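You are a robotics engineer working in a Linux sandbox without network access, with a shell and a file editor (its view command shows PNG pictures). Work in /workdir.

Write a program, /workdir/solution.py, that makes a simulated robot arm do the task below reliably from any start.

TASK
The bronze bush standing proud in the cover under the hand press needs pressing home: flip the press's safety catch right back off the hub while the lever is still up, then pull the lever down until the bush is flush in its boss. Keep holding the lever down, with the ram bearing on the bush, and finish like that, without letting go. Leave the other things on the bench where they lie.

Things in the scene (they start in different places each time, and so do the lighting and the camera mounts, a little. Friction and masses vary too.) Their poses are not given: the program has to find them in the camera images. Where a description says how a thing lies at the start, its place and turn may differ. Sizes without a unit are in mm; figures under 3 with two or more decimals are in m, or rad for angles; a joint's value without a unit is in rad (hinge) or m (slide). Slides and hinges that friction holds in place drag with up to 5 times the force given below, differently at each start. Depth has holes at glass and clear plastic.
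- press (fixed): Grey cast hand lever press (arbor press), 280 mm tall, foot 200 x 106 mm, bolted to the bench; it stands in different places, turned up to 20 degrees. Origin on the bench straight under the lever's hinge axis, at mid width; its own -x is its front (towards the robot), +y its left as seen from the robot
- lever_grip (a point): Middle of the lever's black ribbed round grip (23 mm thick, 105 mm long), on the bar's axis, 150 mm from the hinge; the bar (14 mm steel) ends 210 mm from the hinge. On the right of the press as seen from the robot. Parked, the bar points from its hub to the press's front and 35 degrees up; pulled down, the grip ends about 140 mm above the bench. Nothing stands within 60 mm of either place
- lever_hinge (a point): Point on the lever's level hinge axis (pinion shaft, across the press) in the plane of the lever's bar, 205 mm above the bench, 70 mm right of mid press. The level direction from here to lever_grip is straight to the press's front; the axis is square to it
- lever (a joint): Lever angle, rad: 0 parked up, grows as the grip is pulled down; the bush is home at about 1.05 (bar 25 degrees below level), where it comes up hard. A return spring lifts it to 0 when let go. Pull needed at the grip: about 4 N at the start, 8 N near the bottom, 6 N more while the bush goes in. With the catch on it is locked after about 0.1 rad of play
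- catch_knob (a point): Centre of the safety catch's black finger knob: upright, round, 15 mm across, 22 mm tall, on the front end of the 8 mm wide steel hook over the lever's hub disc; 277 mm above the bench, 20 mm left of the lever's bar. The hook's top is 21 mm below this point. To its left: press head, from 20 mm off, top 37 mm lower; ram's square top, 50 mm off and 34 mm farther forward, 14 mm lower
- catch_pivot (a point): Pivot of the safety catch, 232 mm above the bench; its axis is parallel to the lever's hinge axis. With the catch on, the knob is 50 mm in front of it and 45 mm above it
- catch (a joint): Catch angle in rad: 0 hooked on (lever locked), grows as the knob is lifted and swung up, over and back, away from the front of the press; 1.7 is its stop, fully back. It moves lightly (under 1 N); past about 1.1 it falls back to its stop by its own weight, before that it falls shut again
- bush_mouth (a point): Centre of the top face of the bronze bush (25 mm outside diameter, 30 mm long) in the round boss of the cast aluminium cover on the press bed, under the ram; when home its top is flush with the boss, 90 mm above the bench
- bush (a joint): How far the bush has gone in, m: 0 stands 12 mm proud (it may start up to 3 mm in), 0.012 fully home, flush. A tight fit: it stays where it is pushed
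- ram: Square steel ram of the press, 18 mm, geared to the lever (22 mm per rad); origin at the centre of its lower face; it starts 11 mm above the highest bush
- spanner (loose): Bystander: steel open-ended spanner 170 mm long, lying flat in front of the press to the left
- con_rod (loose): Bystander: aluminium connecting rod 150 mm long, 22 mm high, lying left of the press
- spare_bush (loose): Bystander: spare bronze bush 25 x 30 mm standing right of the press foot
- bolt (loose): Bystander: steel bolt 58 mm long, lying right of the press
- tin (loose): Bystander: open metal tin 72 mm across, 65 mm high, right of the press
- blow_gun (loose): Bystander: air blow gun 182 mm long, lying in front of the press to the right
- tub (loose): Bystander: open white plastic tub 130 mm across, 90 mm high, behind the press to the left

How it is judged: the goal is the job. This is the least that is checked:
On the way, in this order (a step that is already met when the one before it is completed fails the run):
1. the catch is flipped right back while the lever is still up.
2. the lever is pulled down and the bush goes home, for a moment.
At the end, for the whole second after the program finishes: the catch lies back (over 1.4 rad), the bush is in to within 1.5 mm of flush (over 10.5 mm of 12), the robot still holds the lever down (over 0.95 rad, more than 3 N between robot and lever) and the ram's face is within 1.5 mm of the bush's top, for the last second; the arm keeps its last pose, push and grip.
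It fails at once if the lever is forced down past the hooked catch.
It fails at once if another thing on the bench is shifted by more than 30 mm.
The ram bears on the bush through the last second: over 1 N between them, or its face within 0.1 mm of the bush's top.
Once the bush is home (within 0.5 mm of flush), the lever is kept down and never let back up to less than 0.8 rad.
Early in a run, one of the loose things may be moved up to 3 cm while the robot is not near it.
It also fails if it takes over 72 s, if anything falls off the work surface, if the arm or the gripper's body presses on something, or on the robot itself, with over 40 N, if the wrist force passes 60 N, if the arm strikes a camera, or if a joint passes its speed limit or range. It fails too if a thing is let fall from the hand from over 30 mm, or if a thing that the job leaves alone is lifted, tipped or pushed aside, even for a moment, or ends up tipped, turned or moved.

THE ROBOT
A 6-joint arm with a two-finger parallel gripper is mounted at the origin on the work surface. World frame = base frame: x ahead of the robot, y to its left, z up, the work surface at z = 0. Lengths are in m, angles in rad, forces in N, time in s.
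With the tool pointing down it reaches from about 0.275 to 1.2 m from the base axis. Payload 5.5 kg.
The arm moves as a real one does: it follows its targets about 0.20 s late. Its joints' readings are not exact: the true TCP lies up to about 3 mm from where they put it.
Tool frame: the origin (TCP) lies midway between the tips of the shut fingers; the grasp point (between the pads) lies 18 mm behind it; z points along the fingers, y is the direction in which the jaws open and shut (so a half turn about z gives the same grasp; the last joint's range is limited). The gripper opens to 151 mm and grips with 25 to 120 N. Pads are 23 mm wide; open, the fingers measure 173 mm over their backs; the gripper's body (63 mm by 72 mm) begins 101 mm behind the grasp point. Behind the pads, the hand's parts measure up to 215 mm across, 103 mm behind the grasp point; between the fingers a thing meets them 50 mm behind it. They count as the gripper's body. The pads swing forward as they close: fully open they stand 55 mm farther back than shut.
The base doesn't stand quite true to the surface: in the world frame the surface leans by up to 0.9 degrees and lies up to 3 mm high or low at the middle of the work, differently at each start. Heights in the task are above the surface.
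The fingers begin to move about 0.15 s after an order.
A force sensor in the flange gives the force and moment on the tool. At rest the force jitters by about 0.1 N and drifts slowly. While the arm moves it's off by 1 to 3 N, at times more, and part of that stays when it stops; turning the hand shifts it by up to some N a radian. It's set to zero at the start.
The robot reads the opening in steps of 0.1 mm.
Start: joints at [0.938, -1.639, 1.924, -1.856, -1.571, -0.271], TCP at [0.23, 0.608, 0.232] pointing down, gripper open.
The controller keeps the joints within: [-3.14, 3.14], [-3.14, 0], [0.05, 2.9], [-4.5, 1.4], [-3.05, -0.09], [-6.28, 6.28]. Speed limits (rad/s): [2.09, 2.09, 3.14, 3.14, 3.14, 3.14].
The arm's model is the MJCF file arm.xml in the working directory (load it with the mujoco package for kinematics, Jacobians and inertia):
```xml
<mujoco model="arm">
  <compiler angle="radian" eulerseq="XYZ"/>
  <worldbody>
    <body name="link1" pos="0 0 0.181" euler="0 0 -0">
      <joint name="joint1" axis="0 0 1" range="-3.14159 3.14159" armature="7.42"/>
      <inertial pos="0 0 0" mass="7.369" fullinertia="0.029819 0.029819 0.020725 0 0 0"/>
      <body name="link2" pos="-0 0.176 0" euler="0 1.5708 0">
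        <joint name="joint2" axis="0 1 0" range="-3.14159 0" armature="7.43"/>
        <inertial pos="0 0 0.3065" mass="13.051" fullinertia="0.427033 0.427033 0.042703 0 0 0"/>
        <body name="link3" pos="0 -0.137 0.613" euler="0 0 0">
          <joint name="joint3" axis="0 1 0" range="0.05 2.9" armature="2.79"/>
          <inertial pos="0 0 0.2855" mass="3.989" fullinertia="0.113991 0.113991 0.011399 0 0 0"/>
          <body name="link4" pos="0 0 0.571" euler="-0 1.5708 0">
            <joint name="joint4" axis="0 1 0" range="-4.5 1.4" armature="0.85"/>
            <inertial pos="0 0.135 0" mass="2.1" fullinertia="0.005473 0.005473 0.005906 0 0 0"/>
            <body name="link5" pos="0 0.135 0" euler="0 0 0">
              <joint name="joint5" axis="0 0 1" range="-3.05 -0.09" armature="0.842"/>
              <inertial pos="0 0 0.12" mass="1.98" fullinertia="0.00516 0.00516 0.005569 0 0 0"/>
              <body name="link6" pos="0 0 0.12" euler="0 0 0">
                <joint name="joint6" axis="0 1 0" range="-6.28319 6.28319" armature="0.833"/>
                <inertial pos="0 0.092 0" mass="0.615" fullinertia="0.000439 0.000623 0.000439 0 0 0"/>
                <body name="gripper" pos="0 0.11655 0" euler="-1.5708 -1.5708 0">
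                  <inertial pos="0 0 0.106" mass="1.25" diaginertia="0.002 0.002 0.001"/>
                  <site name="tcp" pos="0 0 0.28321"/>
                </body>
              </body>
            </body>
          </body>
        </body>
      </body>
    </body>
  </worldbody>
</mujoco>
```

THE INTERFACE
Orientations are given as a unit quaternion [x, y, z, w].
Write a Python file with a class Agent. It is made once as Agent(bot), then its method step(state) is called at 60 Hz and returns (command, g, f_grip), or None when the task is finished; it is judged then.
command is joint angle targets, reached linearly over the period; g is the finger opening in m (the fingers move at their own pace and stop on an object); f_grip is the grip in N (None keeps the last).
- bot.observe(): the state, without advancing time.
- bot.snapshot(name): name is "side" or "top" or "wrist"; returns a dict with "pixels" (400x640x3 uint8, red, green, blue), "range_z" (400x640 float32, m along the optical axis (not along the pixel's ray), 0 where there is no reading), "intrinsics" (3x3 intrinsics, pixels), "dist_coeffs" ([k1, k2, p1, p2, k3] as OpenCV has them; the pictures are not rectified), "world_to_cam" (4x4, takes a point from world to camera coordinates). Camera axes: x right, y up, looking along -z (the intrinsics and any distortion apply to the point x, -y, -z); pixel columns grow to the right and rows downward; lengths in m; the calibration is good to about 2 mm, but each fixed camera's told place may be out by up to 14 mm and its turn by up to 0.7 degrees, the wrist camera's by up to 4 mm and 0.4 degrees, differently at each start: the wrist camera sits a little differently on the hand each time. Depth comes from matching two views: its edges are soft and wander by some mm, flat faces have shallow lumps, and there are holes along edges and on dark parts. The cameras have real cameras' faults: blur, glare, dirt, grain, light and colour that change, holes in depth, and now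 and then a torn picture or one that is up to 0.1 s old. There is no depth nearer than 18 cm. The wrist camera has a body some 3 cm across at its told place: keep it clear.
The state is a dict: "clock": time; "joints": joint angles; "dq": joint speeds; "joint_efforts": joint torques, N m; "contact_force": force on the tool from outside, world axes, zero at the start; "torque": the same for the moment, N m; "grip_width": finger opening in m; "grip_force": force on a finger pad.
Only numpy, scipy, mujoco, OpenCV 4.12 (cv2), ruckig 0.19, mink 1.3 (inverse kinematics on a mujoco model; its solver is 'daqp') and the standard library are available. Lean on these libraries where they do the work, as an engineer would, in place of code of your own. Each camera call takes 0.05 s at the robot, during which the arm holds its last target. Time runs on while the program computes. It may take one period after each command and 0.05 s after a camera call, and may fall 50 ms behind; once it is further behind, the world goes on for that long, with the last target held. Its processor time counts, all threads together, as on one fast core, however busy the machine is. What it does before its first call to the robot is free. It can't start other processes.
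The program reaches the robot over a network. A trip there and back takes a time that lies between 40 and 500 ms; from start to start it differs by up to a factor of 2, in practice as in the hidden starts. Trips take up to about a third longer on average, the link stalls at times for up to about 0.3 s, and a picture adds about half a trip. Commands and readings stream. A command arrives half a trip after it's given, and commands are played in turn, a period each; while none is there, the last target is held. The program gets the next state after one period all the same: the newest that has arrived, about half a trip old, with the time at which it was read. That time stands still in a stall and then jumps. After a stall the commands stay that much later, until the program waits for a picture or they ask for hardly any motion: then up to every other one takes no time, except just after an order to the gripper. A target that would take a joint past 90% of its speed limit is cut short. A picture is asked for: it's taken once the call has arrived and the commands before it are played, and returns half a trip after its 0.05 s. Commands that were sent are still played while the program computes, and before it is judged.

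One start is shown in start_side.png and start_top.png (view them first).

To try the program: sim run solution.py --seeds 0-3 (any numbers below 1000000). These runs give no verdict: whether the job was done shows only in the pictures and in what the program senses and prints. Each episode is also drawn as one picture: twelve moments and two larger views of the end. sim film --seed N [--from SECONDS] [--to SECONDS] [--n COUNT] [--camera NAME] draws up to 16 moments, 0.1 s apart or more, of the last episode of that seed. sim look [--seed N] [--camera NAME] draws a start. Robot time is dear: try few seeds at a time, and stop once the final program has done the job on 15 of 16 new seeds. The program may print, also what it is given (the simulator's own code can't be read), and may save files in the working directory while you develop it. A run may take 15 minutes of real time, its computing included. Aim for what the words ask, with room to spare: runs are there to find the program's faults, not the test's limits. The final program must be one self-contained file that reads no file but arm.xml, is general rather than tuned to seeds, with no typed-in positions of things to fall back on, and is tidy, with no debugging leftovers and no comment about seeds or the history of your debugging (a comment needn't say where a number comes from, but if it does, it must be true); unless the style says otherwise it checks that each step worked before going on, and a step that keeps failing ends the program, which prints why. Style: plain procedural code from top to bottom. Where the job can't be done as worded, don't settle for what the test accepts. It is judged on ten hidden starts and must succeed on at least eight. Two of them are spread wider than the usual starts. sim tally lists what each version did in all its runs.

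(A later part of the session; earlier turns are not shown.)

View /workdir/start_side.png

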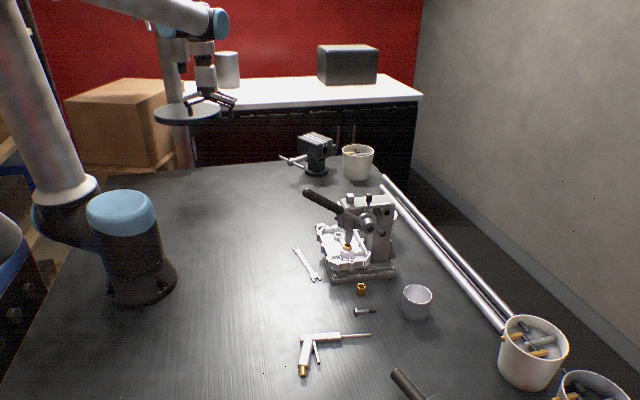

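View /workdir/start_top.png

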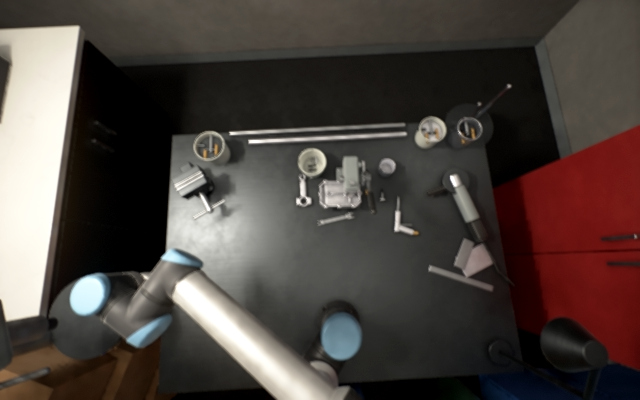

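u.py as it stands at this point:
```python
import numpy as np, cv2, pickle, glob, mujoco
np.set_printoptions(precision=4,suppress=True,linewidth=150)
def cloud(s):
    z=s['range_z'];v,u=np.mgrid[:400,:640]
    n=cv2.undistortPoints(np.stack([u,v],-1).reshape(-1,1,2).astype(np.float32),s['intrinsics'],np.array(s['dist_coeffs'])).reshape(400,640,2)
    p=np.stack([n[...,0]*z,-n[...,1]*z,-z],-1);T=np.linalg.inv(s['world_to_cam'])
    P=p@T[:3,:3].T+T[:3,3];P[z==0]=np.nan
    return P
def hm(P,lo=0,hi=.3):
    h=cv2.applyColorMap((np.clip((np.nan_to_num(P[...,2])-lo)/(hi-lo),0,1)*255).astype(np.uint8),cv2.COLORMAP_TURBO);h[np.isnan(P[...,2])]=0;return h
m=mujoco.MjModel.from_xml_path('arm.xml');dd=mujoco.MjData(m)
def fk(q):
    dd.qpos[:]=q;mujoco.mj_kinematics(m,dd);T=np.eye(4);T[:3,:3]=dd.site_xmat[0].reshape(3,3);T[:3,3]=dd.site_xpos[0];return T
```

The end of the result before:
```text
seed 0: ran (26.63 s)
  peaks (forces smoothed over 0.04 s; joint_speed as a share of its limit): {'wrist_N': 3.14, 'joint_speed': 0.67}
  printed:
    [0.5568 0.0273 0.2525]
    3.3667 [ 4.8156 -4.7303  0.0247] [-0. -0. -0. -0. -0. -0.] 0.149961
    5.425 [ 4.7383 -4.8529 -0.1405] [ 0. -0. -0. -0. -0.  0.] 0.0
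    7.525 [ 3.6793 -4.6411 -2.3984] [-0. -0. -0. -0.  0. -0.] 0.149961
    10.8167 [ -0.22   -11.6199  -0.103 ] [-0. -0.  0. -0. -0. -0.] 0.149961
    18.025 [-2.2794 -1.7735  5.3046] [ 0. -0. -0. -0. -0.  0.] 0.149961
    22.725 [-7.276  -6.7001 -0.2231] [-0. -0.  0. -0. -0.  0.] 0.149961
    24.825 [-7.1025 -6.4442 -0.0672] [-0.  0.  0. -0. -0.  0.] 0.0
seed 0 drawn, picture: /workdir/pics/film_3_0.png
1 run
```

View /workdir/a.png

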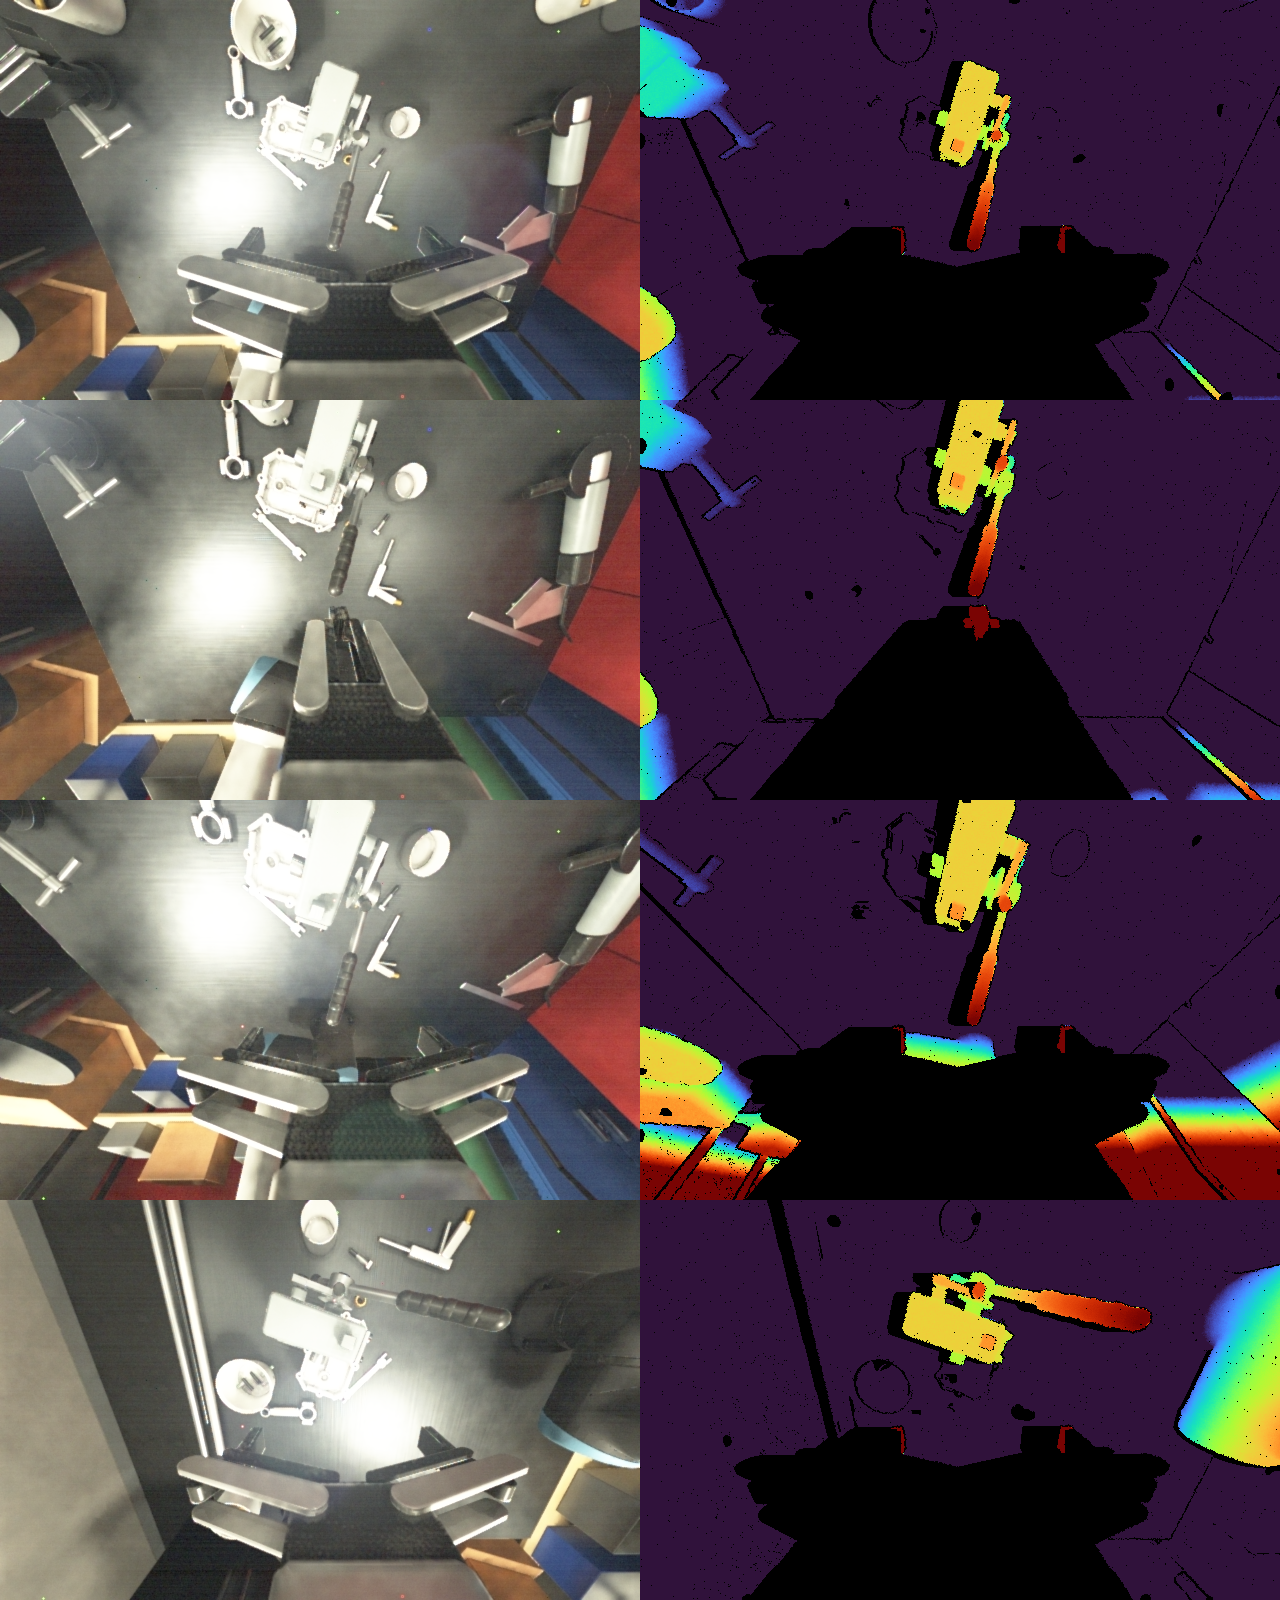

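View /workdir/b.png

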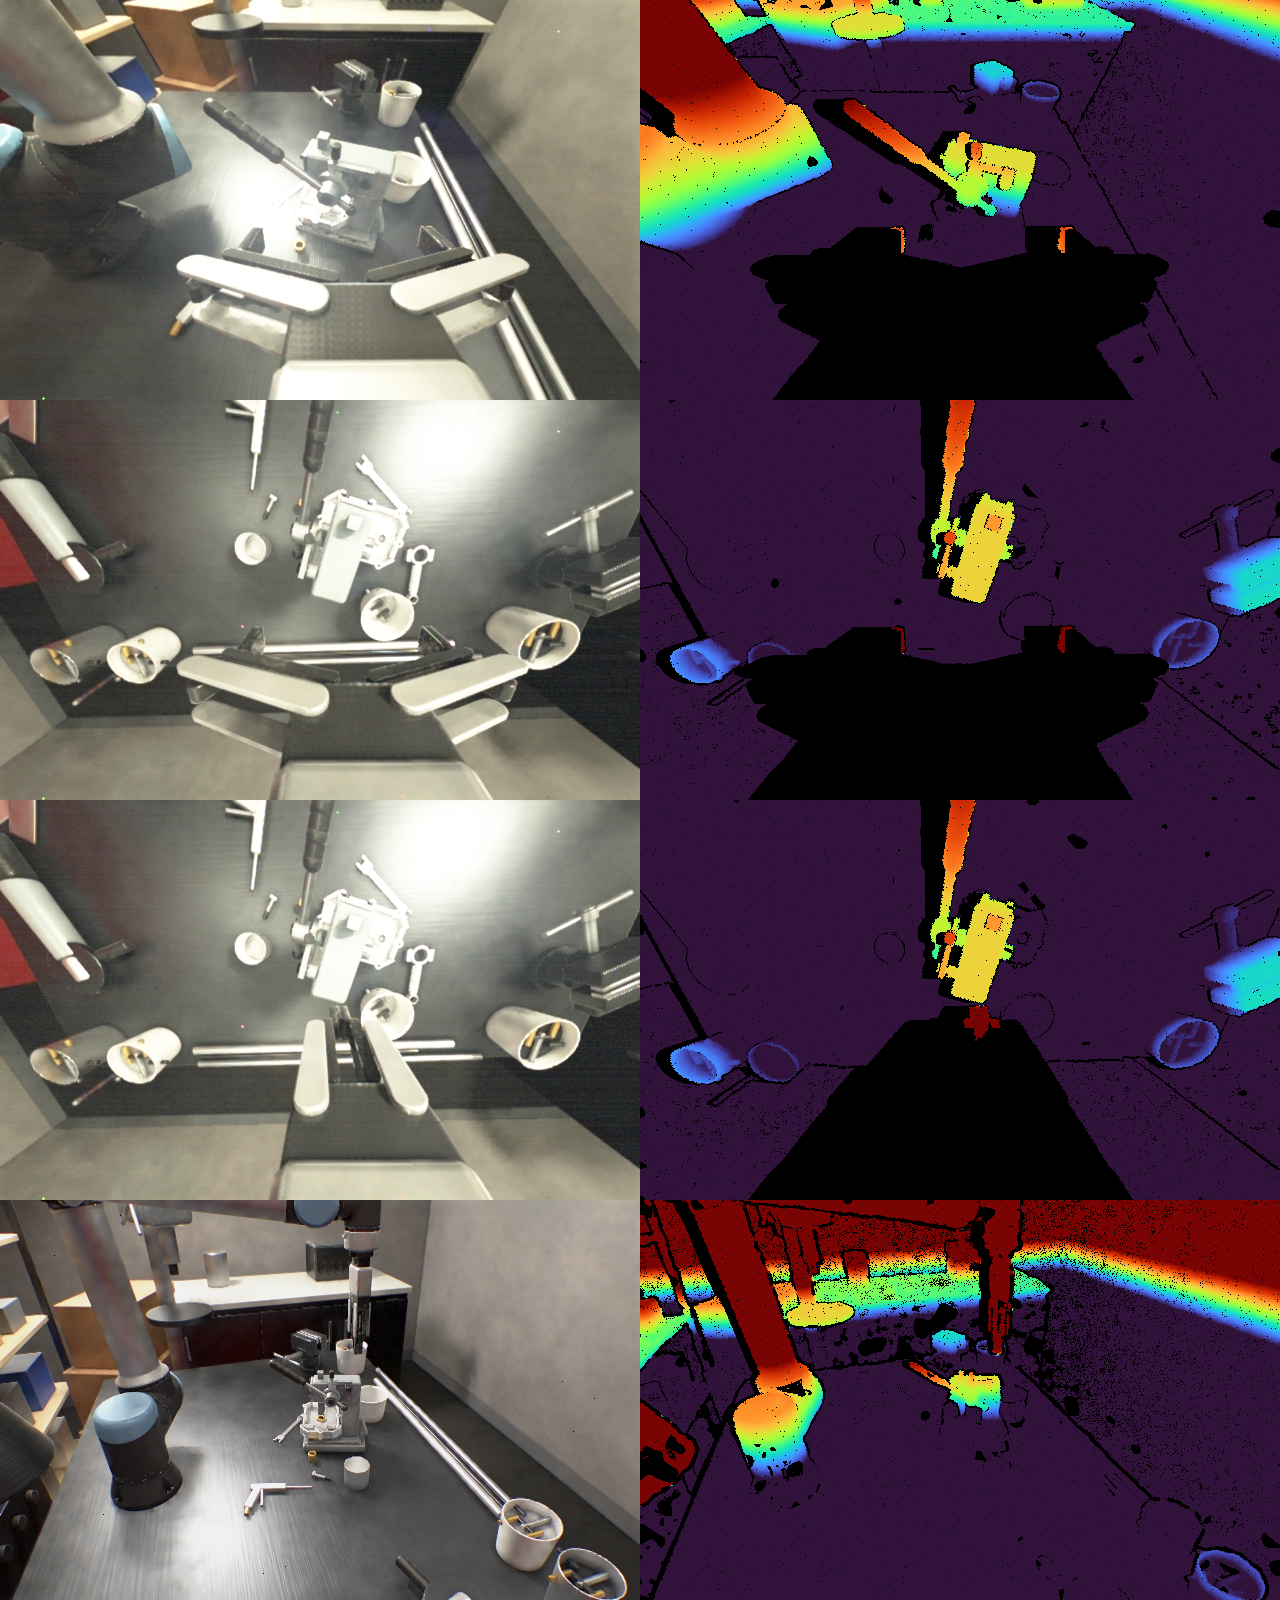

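```bash
cd /workdir; cat > an.py <<'E'
from u import *
from scipy.optimize import least_squares
from scipy.spatial.transform import Rotation as Rot
d=pickle.load(open(sorted(glob.glob('d/e1*'))[-1],'rb'))
ims=[]
for i in (0,2,4,5,6,7):
    s=d[i];P=cloud(s).reshape(-1,3);C=s['pixels'].reshape(-1,3)[:,::-1]
    k=(abs(P[:,2])<.04)&(P[:,0]>.25)&(P[:,0]<.8)&(abs(P[:,1])<.35);B=P[k]
    for t in (.02,.01,.005,.004):
        c=np.linalg.lstsq(np.c_[B[:,:2],np.ones(len(B))],B[:,2],rcond=None)[0];B=B[abs(B[:,:2]@c[:2]+c[2]-B[:,2])<t]
    n=np.r_[-c[:2],1];n/=np.linalg.norm(n)
    h=P[:,2]-P[:,:2]@c[:2]-c[2]
    k=(h>.15)&(h<.345)&(np.hypot(P[:,0]-.56,P[:,1]-.02)<.22)&(s['range_z'].ravel()>.2 );Q=P[k];C=C[k];h=h[k]
    def loc(p,Q):
        x=np.array([np.cos(p[2]),np.sin(p[2]),0]);x-=n*(n@x);x/=np.linalg.norm(x)
        return (Q-[p[0],p[1],c@[p[0],p[1],1]])@np.c_[x,np.cross(n,x),n]
    G=Q[(h>.27)&(Q[:,0]<.48)];K=Q[(h>.278)&(Q[:,0]>.52)&(Q[:,0]<.6)&(h<.3)]
    def r(p):
        L=loc(p,G)-[0,-.07,.205];a=np.radians(35)
        return np.hypot(L[:,1],L@[np.sin(a),0,np.cos(a)])-.0115
    p=least_squares(r,[.58,.05,-.28],loss='soft_l1',f_scale=.002).x
    L=loc(p,Q);print(i,c,c@[.56,0,1],p,r(p).std(),'knob',loc(p,K).mean(0),len(K),'head',np.median(L[(abs(L[:,1])<.02)&(L[:,0]>0),2]), 'ram',L[(abs(L[:,1])<.02)&(L[:,2]>.258)&(L[:,2]<.27)].mean(0))
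    row=[]
    for ax,o,sg in ((1,2,1),(2,1,-1)):
        im=np.zeros((480,900,3),np.uint8);top=.06 if ax==1 else .35
        for j in np.argsort(sg*L[:,o]):
            col=cv2.applyColorMap(np.uint8([[np.clip((L[j,2]-.18)/.16 if ax==1 else (.04-L[j,1])/.13,0,1)*255]]),cv2.COLORMAP_TURBO)[0,0]
            cv2.circle(im,(int((L[j,0]+.19)*3000),int((top-L[j,ax])*3000)),2,col.tolist(),-1)
        for x in np.arange(-.18,.11,.02):cv2.line(im,(int((x+.19)*3000),0),(int((x+.19)*3000),480),(90,90,90));cv2.putText(im,'%d'%round(x*1000),(int((x+.19)*3000),475),0,.4,(255,255,255))
        for y in np.arange(0,.16,.02):cv2.line(im,(0,int(y*3000)),(900,int(y*3000)),(90,90,90));cv2.putText(im,'%d'%round((top-y)*1000),(0,int(y*3000)),0,.4,(255,255,255))
        row.append(im)
    if i in(0,2,6,7):ims.append(np.hstack(row))
cv2.imwrite('a.png',np.vstack(ims))
cv2.imwrite('b.png',np.hstack([cv2.resize(d[6]['pixels'][110:240,280:410,::-1],None,fx=6,fy=6,interpolation=2),cv2.resize(d[8]['pixels'][190:320,280:410,::-1],None,fx=6,fy=6,interpolation=2)]))
for i in (3,8):
    s=d[i];T=fk(s['st']['joints']);P=(cloud(s).reshape(-1,3)-T[:3,3])@T[:3,:3];P=P[np.linalg.norm(P,axis=1)<.06]
    for z in np.arange(-.06,.006,.005):
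        k=P[(P[:,2]>z)&(P[:,2]<z+.005)]
        if len(k):print(round(z,3),len(k),k.min(0),k.max(0))
E
python an.py
```

View /workdir/a.png

View /workdir/b.png

```text
0 [-0.0045  0.0106  0.0151] 0.012578763121568224 [ 0.5702  0.0362 -0.4145] 0.0026190668283698516 knob [ 0.0013 -0.0398  0.2816] 3 head 0.23666844896377512 ram [-0.0357  0.0099  0.2607]
2 [0.0004 0.015  0.0039] 0.004127105004379871 [ 0.5676  0.0504 -0.3079] 0.0017735281026105792 knob [ 0.0022 -0.0508  0.2861] 68 head 0.2394016436812576 ram [-0.0303 -0.0016  0.2621]
4 [-0.0003  0.0111  0.0046] 0.004379221477429889 [ 0.5687  0.0477 -0.3198] 0.001927806925541037 knob [ 0.0037 -0.0498  0.2861] 137 head 0.239679245436357 ram [-0.0298 -0.0006  0.2621]
5 [ 0.0081  0.0114 -0.001 ] 0.0035325086581303273 [ 0.5728  0.052  -0.3176] 0.005376849121865144 knob [ 0.0026 -0.0502  0.2863] 142 head 0.23949143912291512 ram [-0.0302 -0.0009  0.2621]
6 [-0.0073  0.0057  0.0036] -0.0005225201515246069 [ 0.5683  0.0394 -0.3334] 0.002560702017283624 knob [ 0.0025 -0.0509  0.2842] 102 head 0.23928556222717245 ram [-0.0321 -0.0024  0.2614]
7 [0.0043 0.0029 0.0012] 0.003565665052359645 [ 0.5752  0.0466 -0.3114] 0.0008291533868442457 knob [ 0.0018 -0.0514  0.287 ] 103 head 0.23952044384015292 ram [-0.0305 -0.0016  0.2622]
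-0.06 22 [ 0.0089 -0.0156 -0.0582] [ 0.0111  0.0156 -0.0552]
-0.055 44 [ 0.0095 -0.0165 -0.0547] [ 0.0113  0.0163 -0.0502]
-0.05 63 [-0.0077 -0.0175 -0.0494] [ 0.0115  0.0173 -0.045 ]
-0.045 166 [-0.0151 -0.0155 -0.045 ] [ 0.0118  0.0151 -0.04  ]
-0.04 116 [-0.0134 -0.0102 -0.04  ] [ 0.0107  0.0171 -0.035 ]
-0.035 34 [ 0.0077 -0.0101 -0.0348] [ 0.0098  0.0091 -0.0301]
-0.03 31 [ 0.0073 -0.011  -0.0297] [ 0.0102  0.0085 -0.025 ]
-0.025 33 [ 0.0073 -0.0109 -0.0249] [ 0.01    0.009  -0.0201]
-0.02 30 [ 0.0054 -0.0108 -0.02  ] [ 0.0098  0.011  -0.0151]
-0.015 32 [ 0.0072 -0.0107 -0.015 ] [ 0.0098  0.009  -0.0102]
-0.01 16 [ 0.004  -0.0105 -0.0097] [ 0.0095  0.011  -0.0064]
-0.005 8 [ 0.0049 -0.009  -0.0042] [ 0.0079  0.0102 -0.0003]
-0.0 4 [ 0.0043 -0.0014  0.0027] [0.0051 0.0022 0.0048]
0.005 4 [ 0.0026 -0.0099  0.0065] [0.005  0.0091 0.0094]
-0.06 17 [ 0.0102 -0.0137 -0.0576] [ 0.0116  0.0154 -0.055 ]
-0.055 48 [ 0.0038 -0.0165 -0.055 ] [ 0.0112  0.0163 -0.05  ]
-0.05 66 [-0.0064 -0.0175 -0.0498] [ 0.0115  0.0178 -0.045 ]
-0.045 165 [-0.0151 -0.0155 -0.0449] [ 0.0111  0.0145 -0.04  ]
-0.04 110 [-0.0132 -0.0102 -0.0398] [ 0.0101  0.0175 -0.035 ]
-0.035 35 [ 0.0073 -0.0101 -0.0347] [ 0.0098  0.0091 -0.0301]
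-0.03 34 [ 0.0051 -0.011  -0.0299] [ 0.0095  0.0116 -0.0251]
-0.025 33 [ 0.0076 -0.0109 -0.0249] [ 0.0096  0.009  -0.02  ]
-0.02 33 [-0.0022 -0.0108 -0.0199] [ 0.0098  0.0224 -0.015 ]
-0.015 29 [ 0.0046 -0.0106 -0.0148] [ 0.0102  0.0104 -0.0101]
-0.01 17 [ 0.0072 -0.0093 -0.0096] [ 0.01    0.0095 -0.0059]
-0.005 7 [ 0.0002 -0.0092 -0.0048] [ 0.0081  0.0126 -0.003 ]
-0.0 5 [ 0.001  -0.0101  0.001 ] [0.0069 0.0123 0.0046]
0.005 4 [-0.0089  0.0001  0.0054] [0.0054 0.0161 0.0099]
```

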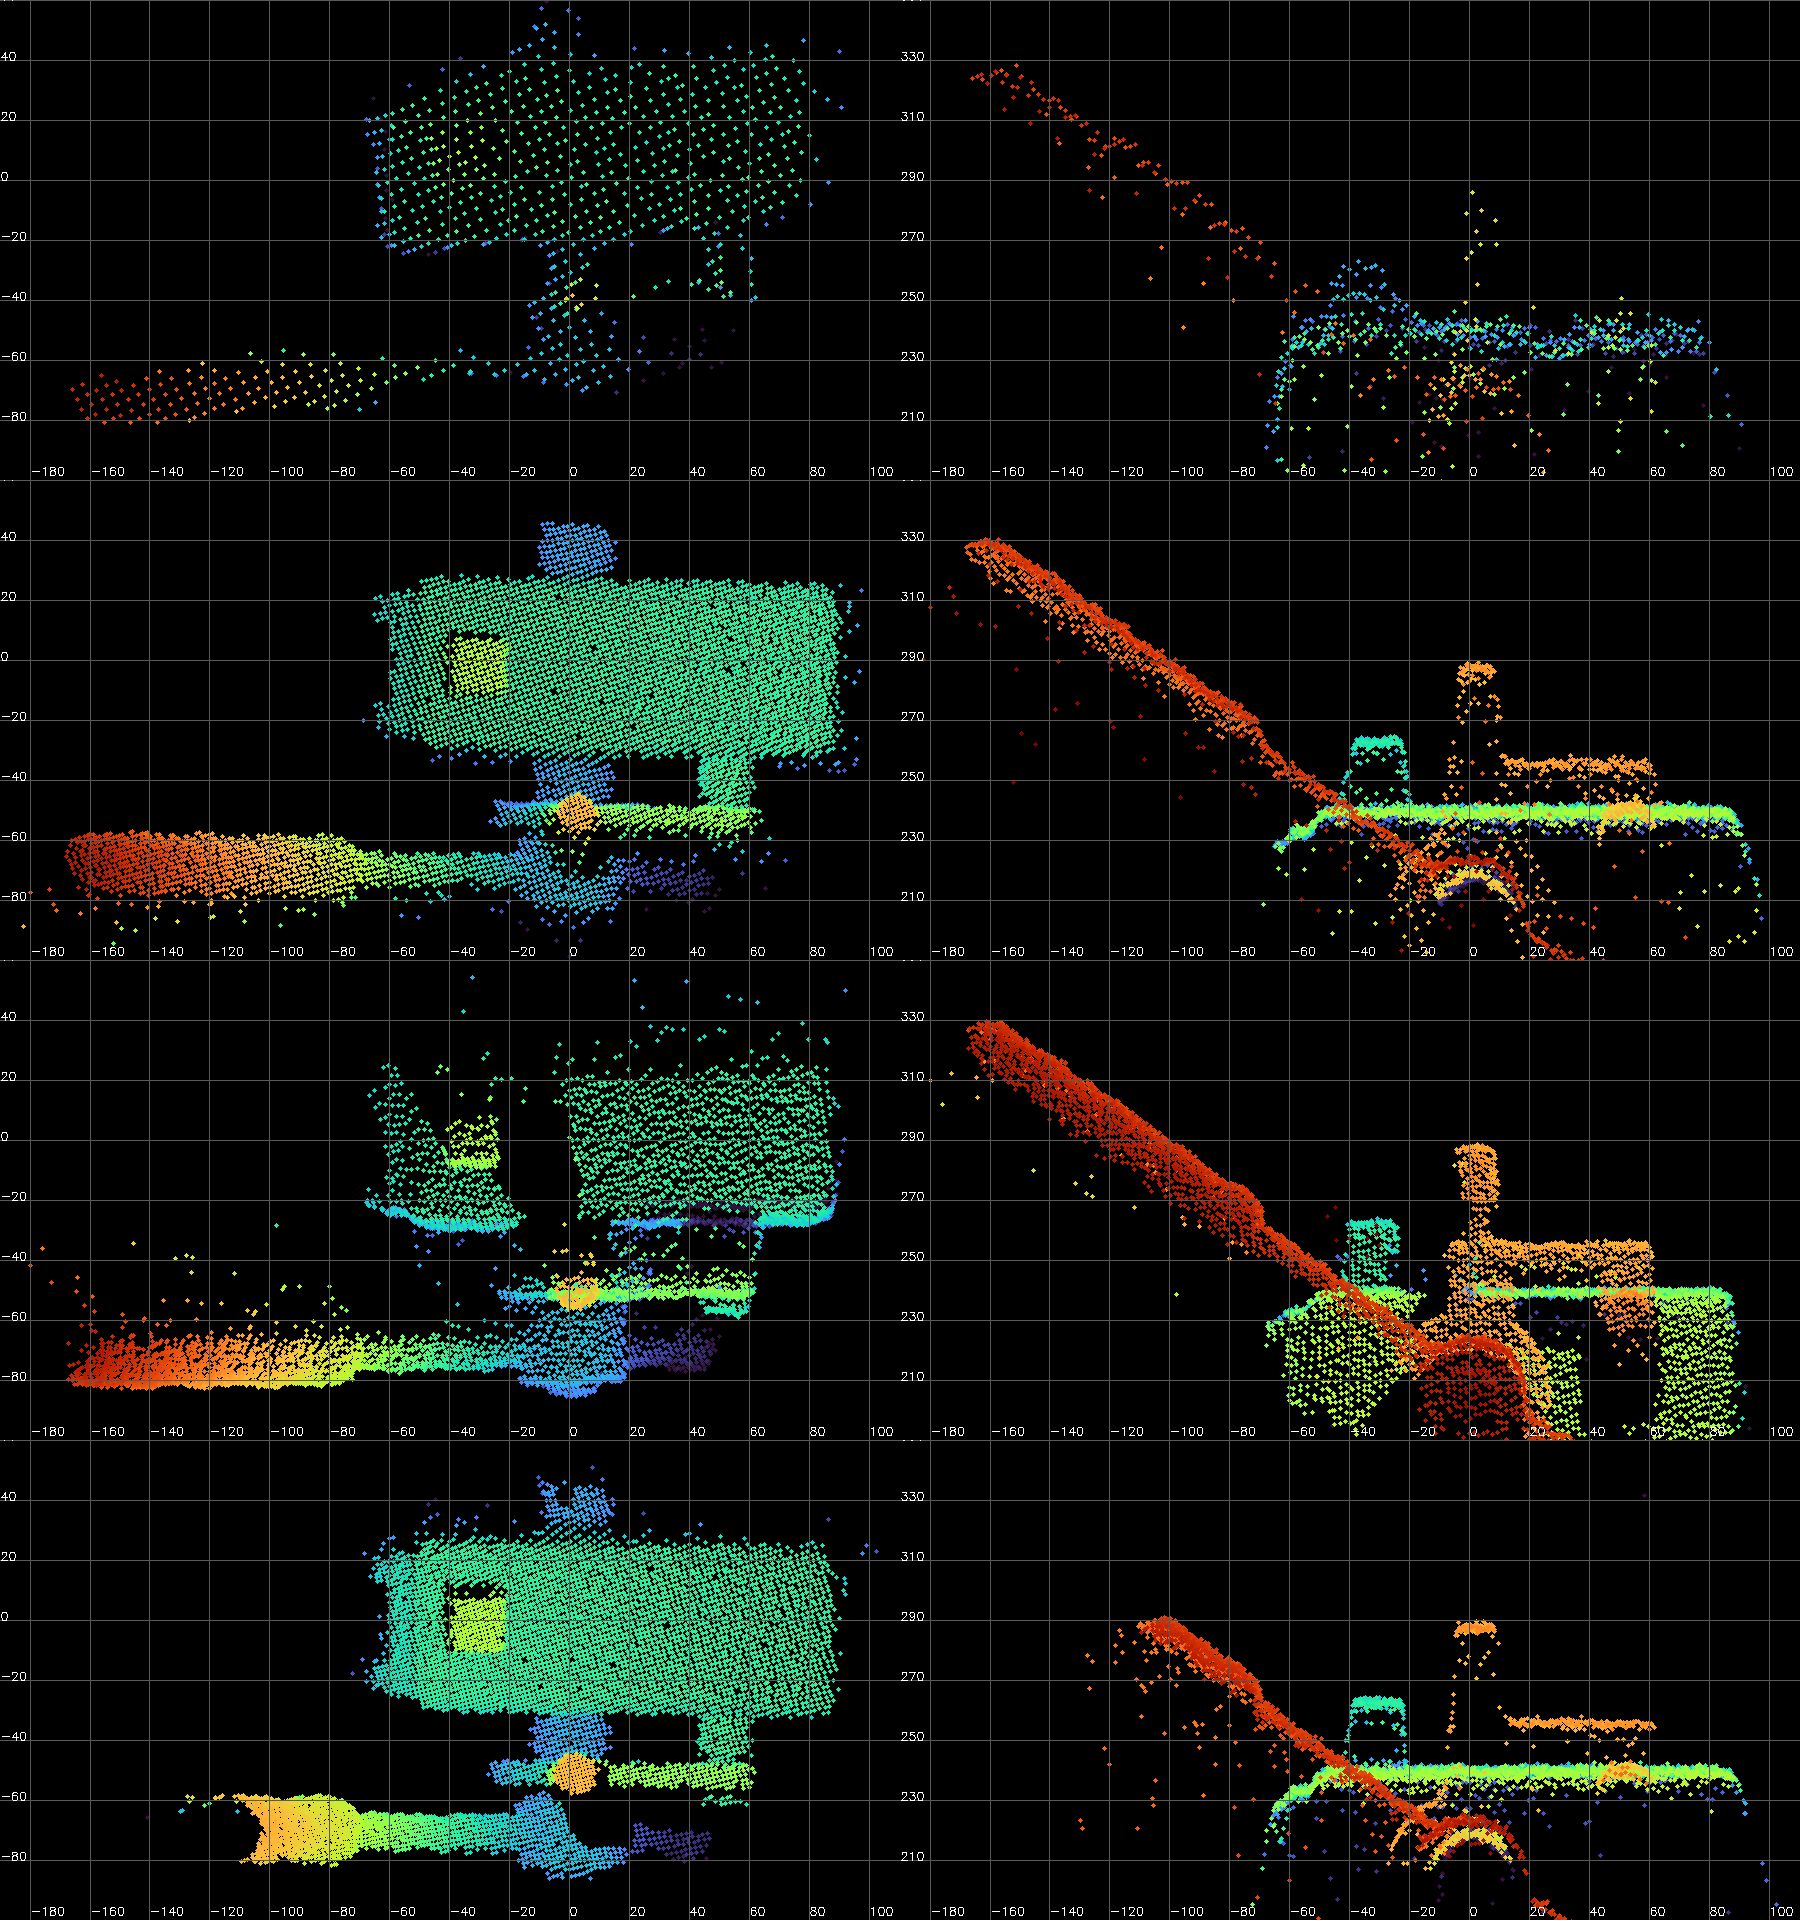

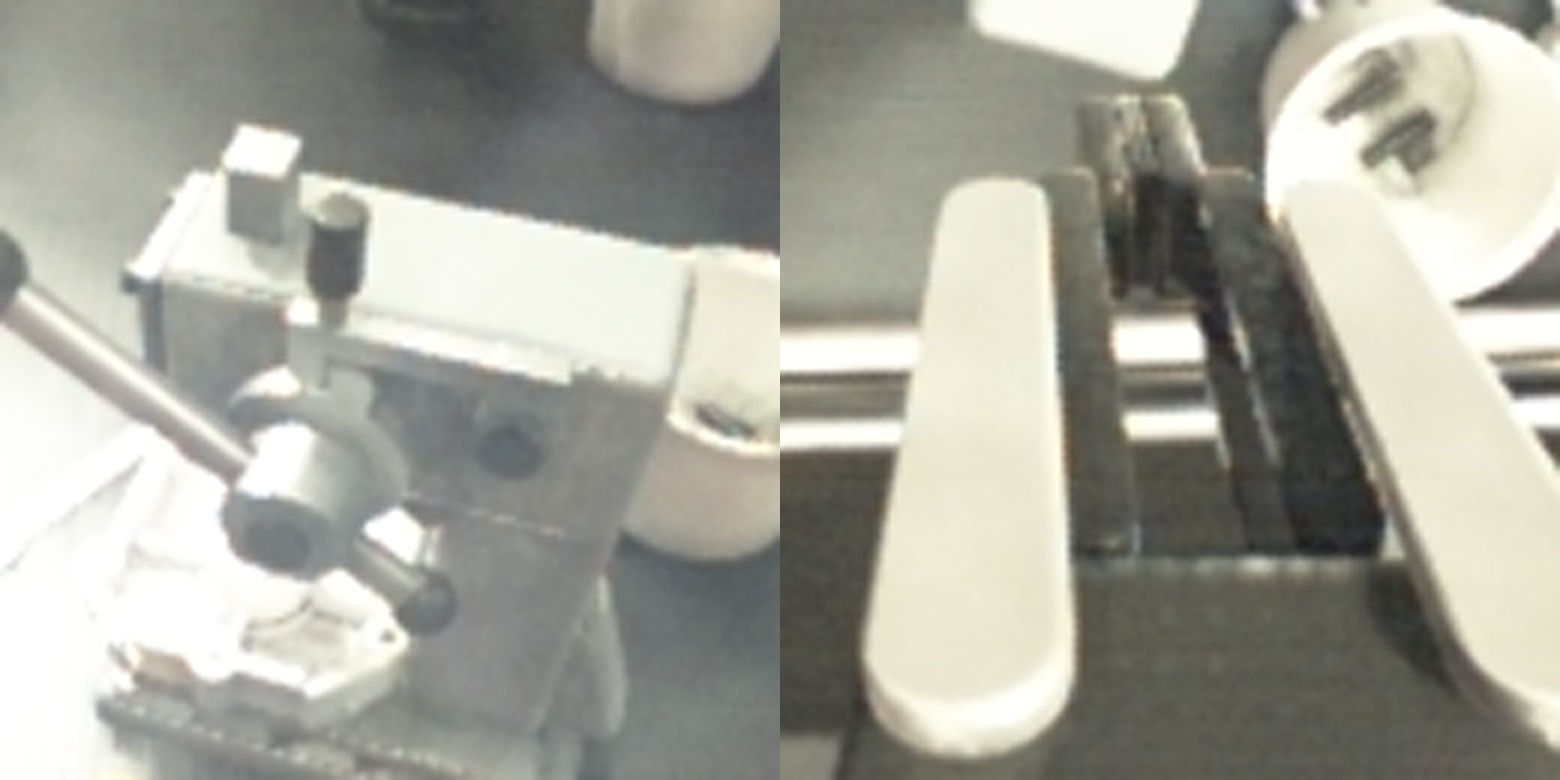

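```bash
cd /workdir; cat > solution.py <<'E'
"""Press the bush home: find the press, flip its catch back, pull the lever down and hold it.

Poses are 4x4 matrices. The press frame has its origin on the bench under the lever's hinge
axis, x to the press's back, y to its left and z up. Functions that take robot time are
generators that yield one command a period; job() is the whole sequence.
"""
from types import SimpleNamespace

import cv2
import mink
import mujoco
import numpy as np
import ruckig
from scipy.optimize import least_squares
from scipy.spatial.transform import Rotation

DT = 1 / 60

# The press, in its own frame.
HINGE = np.array([0.0, -0.070, 0.205])
PARKED = np.radians(35)                       # the parked bar's slope
HOME = 1.05                                   # lever angle with the bush home
PIVOT = np.array([0.052, -0.050, 0.232])      # the catch's pivot
KNOB = np.array([-0.050, 0.0, 0.045])         # from the pivot, catch on
KNOB_RADIUS = 0.0075
CATCH_BACK = 1.7
HEAD_CENTRE = np.array([0.018, 0.0, 0.210])
HEAD_HALF = np.array([0.068, 0.028, 0.030])
RAM_CENTRE = np.array([-0.031, 0.0, 0.243])
RAM_HALF = np.array([0.009, 0.009, 0.020])

# The hand.
OPEN = 0.15
PAD_HALF_WIDTH = 0.0115
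HAND_DOWN = np.diag([1.0, -1.0, -1.0])

# The pull.
HOLD_RADIUS = 0.175           # hinge to pads: far out on the grip, where the pull is lighter
HOLD_DEPTH = 0.016            # fingertips past the bar's axis
HOLD_LEAN = np.radians(48)    # the hand's lean towards the press with the lever parked
LIGHT_GRIP, FIRM_GRIP = 25.0, 60.0
FORCE_LIMIT = 50.0

MODEL = mujoco.MjModel.from_xml_path("arm.xml")
ARM = mink.Configuration(MODEL)
TCP_TASK = mink.FrameTask("tcp", "site", position_cost=1.0, orientation_cost=0.5, lm_damping=0.1)


class StepFailed(Exception):
    """A step did not work; the message says why."""


# ---------------------------------------------------------------- geometry

def make_pose(rotation, position):
    pose = np.eye(4)
    pose[:3, :3], pose[:3, 3] = rotation, position
    return pose


def turn(axis, angle):
    return Rotation.from_euler(axis, angle).as_matrix()


def in_frame(frame, points):
    return (points - frame[:3, 3]) @ frame[:3, :3]


def hand_pose(press, position, yaw=0.0, lean=0.0):
    """World pose of a downward hand with its TCP at a position in the press frame."""
    return press @ make_pose(turn("z", yaw) @ turn("y", lean) @ HAND_DOWN, position)


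def tcp_pose(joints):
    ARM.update(joints)
    return ARM.get_transform_frame_to_world("tcp", "site").as_matrix()


def joints_for(pose, guess):
    ARM.update(guess)
    TCP_TASK.set_target(mink.SE3.from_matrix(pose))
    for _ in range(100):
        if np.abs(TCP_TASK.compute_error(ARM)).max() < 2e-6:
            return ARM.q
        ARM.integrate_inplace(mink.solve_ik(ARM, [TCP_TASK], 1.0, "daqp", damping=1e-9), 1.0)
    raise StepFailed(f"the arm cannot reach {pose[:3, 3].round(3)}")


# ---------------------------------------------------------------- vision

def point_cloud(shot):
    """World points of a depth picture, without the smeared ones along depth edges."""
    depth = shot["range_z"]
    kernel = np.ones((3, 3), np.uint8)
    jump = cv2.dilate(depth, kernel) - cv2.erode(np.where(depth > 0, depth, np.float32(99)), kernel)
    rows, cols = np.nonzero((depth > 0) & (depth < 2.0) & (jump < 0.04 * depth))
    if len(rows) == 0:
        return np.empty((0, 3))
    pixels = np.column_stack([cols, rows]).astype(np.float32)[:, None]
    rays = cv2.undistortPoints(pixels, shot["intrinsics"], np.asarray(shot["dist_coeffs"]))[:, 0]
    points = np.column_stack([rays[:, 0], -rays[:, 1], -np.ones(len(rays))]) * depth[rows, cols, None]
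    return in_frame(shot["world_to_cam"], points)


def find_bench(points):
    """A frame on the bench's surface near the world origin, or None."""
    x, y, z = points.T
    near = points[(x > 0.2) & (x < 0.85) & (np.abs(y) < 0.45) & (np.abs(z) < 0.045)][::5]
    if len(near) < 300:
        return None
    basis = np.column_stack([near[:, :2], np.ones(len(near))])
    slope_x, slope_y, height = least_squares(lambda c: basis @ c - near[:, 2], [0, 0, np.median(near[:, 2])],
                                             jac=lambda c: basis.copy(), loss="cauchy", f_scale=0.003).x
    return make_pose(turn("xy", [slope_y, -slope_x]), [0, 0, height])


def match_head(points):
    """Rough x, y and yaw of the press: where the flat top of its head best fits bench-frame points."""
    cell, corner, size, reach = 0.005, np.array([0.2, -0.6]), (200, 240), 22
    level = points[np.abs(points[:, 2] - HEAD_CENTRE[2] - HEAD_HALF[2]) < 0.02]
    edges = [corner[i] + cell * np.arange(size[i] + 1) for i in range(2)]
    filled = (np.histogram2d(level[:, 0], level[:, 1], edges)[0] > 0).astype(np.float32)
    grid = np.moveaxis(np.mgrid[-reach:reach + 1, -reach:reach + 1], 0, -1) * cell
    matches = []
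    for yaw in np.radians(np.arange(-39, 40, 3)):
        rotation = turn("z", yaw)[:2, :2]
        outside = (np.abs(grid @ rotation) - HEAD_HALF[:2]).max(axis=-1)
        template = np.select([outside < 0, outside < 0.02], [1.0, -1.0]).astype(np.float32)
        _, score, _, (col, row) = cv2.minMaxLoc(cv2.filter2D(filled, -1, template, borderType=cv2.BORDER_CONSTANT))
        origin = corner + cell * (np.array([row, col]) + 0.5) - rotation @ HEAD_CENTRE[:2]
        matches.append((score, *origin, yaw))
    return max(matches)[1:]


def solid_distance(excess):
    """Signed distance to a box or cylinder, from how far each point lies past its half sizes."""
    return np.linalg.norm(np.maximum(excess, 0), axis=1) + np.minimum(excess.max(axis=1), 0)


def cylinder_distance(points, centre, axis, radius, length):
    along = (points - centre) @ axis
    across = np.linalg.norm(points - centre - np.outer(along, axis), axis=1)
    return solid_distance(np.column_stack([across - radius, np.abs(along) - length / 2]))


def knob_distance(points, catch_angle):
    swing = turn("y", catch_angle)
    return cylinder_distance(points, PIVOT + swing @ KNOB, swing[:, 2], KNOB_RADIUS, 0.022)


def part_distances(points):
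    """Distances from press-frame points to the head, grip, bar, ram and knob of the parked press."""
    bar = -turn("y", PARKED)[:, 0]
    return np.array([solid_distance(np.abs(points - HEAD_CENTRE) - HEAD_HALF),
                     cylinder_distance(points, HINGE + 0.15 * bar, bar, 0.011, 0.105),
                     cylinder_distance(points, HINGE + 0.06 * bar, bar, 0.007, 0.080),
                     solid_distance(np.abs(points - RAM_CENTRE) - RAM_HALF),
                     knob_distance(points, 0.0)])


def find_press(points):
    """The press frame that fits a cloud of world points, or None if the head and grip are not seen."""
    bench = find_bench(points)
    if bench is None:
        return None
    points = in_frame(bench, points)
    points = points[(points[:, 2] > 0.228) & (points[:, 2] < 0.34)]
    x, y, yaw = match_head(points)

    def frame(fit):
        return make_pose(turn("z", fit[3]), fit[:3])

    def misfit(fit, cloud):
        return part_distances(in_frame(frame(fit), cloud)).min(axis=0)

    fit = np.array([x, y, 0.0, yaw])
    for gate in (0.02, 0.005):
        near = points[np.abs(misfit(fit, points)) < gate]
        if len(near) < 200:
            return None
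        fit = least_squares(misfit, fit, args=(near,), loss="soft_l1", f_scale=gate / 4,
                            x_scale=[1, 1, 1, 10], max_nfev=20).x
    on_part = (np.abs(part_distances(in_frame(frame(fit), points))) < 0.005).sum(axis=1)
    if on_part[0] < 200 or on_part[1] < 0.02 * on_part[0]:
        return None
    return bench @ frame(fit)


def mean_pose(poses):
    poses = np.array(poses)
    return make_pose(Rotation.from_matrix(poses[:, :3, :3]).mean().as_matrix(), poses[:, :3, 3].mean(axis=0))


def sight_press(robot, cameras, tolerance):
    """Take pictures with the cameras in turn until two of them agree on the press's pose."""
    seen = []
    for camera in cameras:
        press = find_press(point_cloud(robot.bot.snapshot(camera)))
        if press is None:
            continue
        for earlier in seen:
            change = np.linalg.inv(earlier) @ press
            if np.linalg.norm(change[:3, 3]) + HOLD_RADIUS * abs(change[1, 0]) < tolerance:
                return mean_pose([earlier, press])
        seen.append(press)
    raise StepFailed(f"the press was not found with the {cameras[0]} camera")


# ---------------------------------------------------------------- motion

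def command(robot):
    return robot.target.copy(), robot.opening, robot.grip


def hold(robot, seconds):
    """Keep still; returns the mean force reading."""
    readings = []
    for _ in range(round(seconds / DT)):
        yield command(robot)
        readings.append(robot.state["contact_force"])
    return np.mean(readings, axis=0)


def arrive(robot):
    """Wait until the readings show the arm at its target."""
    for _ in range(round(3.0 / DT)):
        if np.abs(robot.state["joints"] - robot.target).max() < 5e-4:
            return
        yield command(robot)
    raise StepFailed("the arm is held back from its target")


def profile(start, end, speed, acceleration):
    """Positions, a period apart, of a jerk-limited straight move from rest to rest."""
    count = len(start)
    move, trajectory = ruckig.InputParameter(count), ruckig.Trajectory(count)
    move.current_position, move.target_position = list(start), list(end)
    move.max_velocity, move.max_acceleration = list(speed), list(acceleration)
    move.max_jerk = [6 * a for a in acceleration]
    move.synchronization = ruckig.Synchronization.Phase
    ruckig.Ruckig(count).calculate(move, trajectory)
    return [np.array(trajectory.at_time(t)[0]) for t in np.arange(DT, trajectory.duration + DT, DT)]


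def move_joints(robot, pose):
    """Go to a pose through free space."""
    goal = joints_for(pose, robot.target)
    for robot.target in profile(robot.target, goal, [1, 1, 1.2, 1.4, 1.4, 2.2], [2, 2, 2.5, 3, 3, 5]):
        yield command(robot)


def follow(robot, path, length, speed):
    """Move the hand along path(0) to path(1); stops and returns False if it meets something hard."""
    rest = robot.state["contact_force"]
    for (gone,) in profile([0], [length], [speed], [0.5]):
        if np.linalg.norm(robot.state["contact_force"] - rest) > 18:
            return False
        robot.target = joints_for(path(gone / length), robot.target)
        yield command(robot)
    return True


def move_straight(robot, pose, speed=0.15):
    """Go to a pose along a straight line, the hand already being turned that way."""
    start = tcp_pose(robot.target)[:3, 3]
    way = pose[:3, 3] - start
    return (yield from follow(robot, lambda share: make_pose(pose[:3, :3], start + share * way),
                              np.linalg.norm(way), speed))


# ---------------------------------------------------------------- finding the press

def locate_press(robot):
    """Two wrist views half a turn apart, so that the camera's mounting error largely cancels."""
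    press = sight_press(robot, ["top", "top", "side", "top", "side", "top", "side"], 0.04)
    views = []
    for side in (1, -1):
        yield from move_joints(robot, hand_pose(press, [-0.04, -0.045 - side * 0.085, 0.345], side * np.pi / 2))
        yield from arrive(robot)
        yield from hold(robot, 0.1)
        press = sight_press(robot, ["wrist"] * 6, 0.003)
        views.append(press)
    if np.linalg.norm(views[0][:3, 3] - views[1][:3, 3]) > 0.025:
        raise StepFailed("the two close views disagree on where the press is")
    return mean_pose(views)


# ---------------------------------------------------------------- the catch

def catch_push_point(angle):
    """TCP position at which the shut fingertips' rear edge meets the middle of the knob's front."""
    return PIVOT + turn("y", angle) @ (KNOB - [KNOB_RADIUS, 0, 0.001]) - [PAD_HALF_WIDTH, 0, 0]


def catch_is_back(robot, press):
    for _ in range(3):
        points = in_frame(press, point_cloud(robot.bot.snapshot("wrist")))
        points = points[(points[:, 2] > 0.268) & (np.linalg.norm(points - PIVOT, axis=1) < 0.1)]
        on, back = ((knob_distance(points, angle) < 0.006).sum() for angle in (0.0, CATCH_BACK))
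        print("catch", on, back)
        if back > 15 and back > 4 * on:
            return True
    return False


def flip_catch(robot, press):
    """Push the knob up and over with the shut fingertips, until the catch falls to its stop."""
    sweep = 1.35
    first, last = catch_push_point(0.0), catch_push_point(sweep)
    before, after = first - [0.012, 0, 0], last + [0.02, 0, 0]
    lookout = hand_pose(press, [before[0], before[1], 0.35])
    for _ in range(3):
        yield from move_joints(robot, lookout)
        yield from set_fingers(robot, 0.0)
        yield from move_straight(robot, hand_pose(press, before), 0.1)
        yield from move_straight(robot, hand_pose(press, first), 0.03)
        if (yield from follow(robot, lambda share: hand_pose(press, catch_push_point(share * sweep)),
                              sweep * np.linalg.norm(KNOB), 0.04)):
            yield from move_straight(robot, hand_pose(press, after), 0.04)
        yield from move_straight(robot, hand_pose(press, after + [0, 0, 0.03]))
        yield from move_joints(robot, lookout)
        yield from arrive(robot)
        if catch_is_back(robot, press):
            return
    raise StepFailed("the safety catch does not stay back")


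def set_fingers(robot, opening):
    robot.opening = opening
    for _ in range(round(4.0 / DT)):
        if abs(robot.state["grip_width"] - opening) < 0.003:
            return
        yield command(robot)
    raise StepFailed("the fingers are blocked")


# ---------------------------------------------------------------- the lever

def lever_hand_pose(press, angle, shift=(0, 0, 0)):
    """Hand pose on the lever at an angle; shift is towards the hub, to the left and up off the bar."""
    position = HINGE + turn("y", PARKED - angle) @ (np.array([-HOLD_RADIUS, 0, -HOLD_DEPTH]) + shift)
    return hand_pose(press, position, lean=HOLD_LEAN - angle)


def job(robot):
    press = yield from locate_press(robot)
    robot.press = press
    yield from flip_catch(robot, press)
    upright = yield from hold(robot, 0.2)
    robot.opening = 0.06
    yield from move_straight(robot, hand_pose(press, [-0.06, -0.06, 0.38]))
    yield from move_joints(robot, lever_hand_pose(press, 0, [0.013, 0, 0.06]))
    yield from set_fingers(robot, 0.06)
    yield from move_straight(robot, lever_hand_pose(press, 0), 0.1)
    yield from arrive(robot)
    leaning = yield from hold(robot, 0.2)
    robot.opening = 0.0
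    shift = np.zeros(3)
    angle = 0
    for i in range(60 * 22):
        f = robot.state["contact_force"] - leaning - (upright - leaning) * angle / HOLD_LEAN
        f = f @ press[:3, :3] @ turn("y", PARKED - angle)
        shift[:2] += np.clip(f[:2] * 4e-5, -.002, .002) * DT
        if i > 150:
            robot.grip = FIRM_GRIP
        if i > 200 and f[2] < 42 and angle < 1.2:
            angle += DT * (0.12 if angle < .97 else .015)
        robot.target = joints_for(lever_hand_pose(press, angle, shift), robot.target)
        if i % 15 == 0:
            p = in_frame(press, tcp_pose(robot.state["joints"])[:3, 3]) - HINGE
            am = PARKED - np.arctan2(p[2], -p[0]) - np.arctan2(HOLD_DEPTH, HOLD_RADIUS)
            print("%.2f a %.4f am %.4f" % (robot.state["clock"], angle, am), f.round(1), (shift[:2] * 1e3).round(2), "meas %.2f %.2f" % ((np.hypot(HOLD_DEPTH, HOLD_RADIUS) - np.hypot(p[0], p[2])) * 1e3, p[1] * 1e3), robot.state["grip_width"], round(robot.state["grip_force"]))
        yield command(robot)


class Agent:
    def __init__(self, bot):
        state = bot.observe()
        self.robot = SimpleNamespace(bot=bot, state=state, target=np.array(state["joints"]),
                                     opening=OPEN, grip=LIGHT_GRIP)
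        self.commands = job(self.robot)

    def step(self, state):
        self.robot.state = state
        try:
            return next(self.commands, None)
        except StepFailed as reason:
            print(f"Stopped: {reason}.")
            return None
E
cat > t.py <<'E'
from u import *
import solution as S,time
for f in sorted(glob.glob('d/e[01]*')):
    d=pickle.load(open(f,'rb'))
    for s in ([d['top'],d['side']] if type(d)==dict else d):
        t=time.time();p=S.find_press(S.point_cloud(s));t=time.time()-t
        print(f,None if p is None else (p[:3,3],round(np.arctan2(p[1,0],p[0,0]),4),p[:2,2]),round(t,2))
q=np.array([0.938, -1.639, 1.924, -1.856, -1.571, -0.271])
for side in (1,-1):
    q=S.joints_for(S.hand_pose(p,[-0.04, -0.045 - side * 0.085, 0.345], side * np.pi / 2),q);print(q)
t=time.time()
for a in np.linspace(0,1.05,100):q=S.joints_for(S.lever_hand_pose(p,a),q)
print(q,time.time()-t)
E
python t.py
```

```text
d/e0_87760324.pkl (array([ 0.5663,  0.0487, -0.0098]), np.float64(0.2837), array([ 0.0143, -0.0098])) 0.19
d/e0_87760324.pkl None 0.13
d/e0_87760477.pkl (array([0.571 , 0.0436, 0.0109]), np.float64(-0.3393), array([ 0.0053, -0.0093])) 0.15
d/e0_87760477.pkl (array([ 0.5525,  0.0244, -0.0009]), np.float64(-0.3322), array([ 0.0102, -0.0138])) 0.15
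d/e1_87913008.pkl (array([0.5686, 0.0455, 0.0117]), np.float64(-0.3396), array([ 0.0063, -0.009 ])) 0.15
d/e1_87913008.pkl (array([0.5517, 0.0294, 0.0014]), np.float64(-0.4755), array([ 0.0104, -0.0133])) 0.17
d/e1_87913008.pkl (array([0.5689, 0.0471, 0.0043]), np.float64(-0.3304), array([ 0.0001, -0.0149])) 0.3
d/e1_87913008.pkl (array([0.5686, 0.0465, 0.0045]), np.float64(-0.3283), array([ 0.0003, -0.0146])) 0.38
d/e1_87913008.pkl (array([0.57  , 0.0457, 0.0045]), np.float64(-0.3346), array([ 0.0002, -0.0112])) 0.4
d/e1_87913008.pkl (array([0.5741, 0.0502, 0.0037]), np.float64(-0.3291), array([-0.0077, -0.0113])) 0.43
d/e1_87913008.pkl (array([ 0.5873,  0.0216, -0.0014]), np.float64(-0.3059), array([ 0.0079, -0.0055])) 0.27
d/e1_87913008.pkl (array([0.5764, 0.0451, 0.0033]), np.float64(-0.322), array([-0.004 , -0.0029])) 0.32
d/e1_87913008.pkl (array([0.5764, 0.0452, 0.0033]), np.float64(-0.3207), array([-0.004, -0.003])) 0.34
d/e1_87913008.pkl (array([0.5507, 0.0288, 0.0003]), np.float64(-0.4981), array([ 0.01  , -0.0134])) 0.18
[-0.5456 -2.004   1.988  -1.5393 -1.5646 -1.6183]
[-0.1897 -1.855   1.8937 -1.5972 -1.5596  1.8792]
[-0.3397 -2.2628  2.558  -2.0617 -1.595   0.1569] 0.03408098220825195
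```

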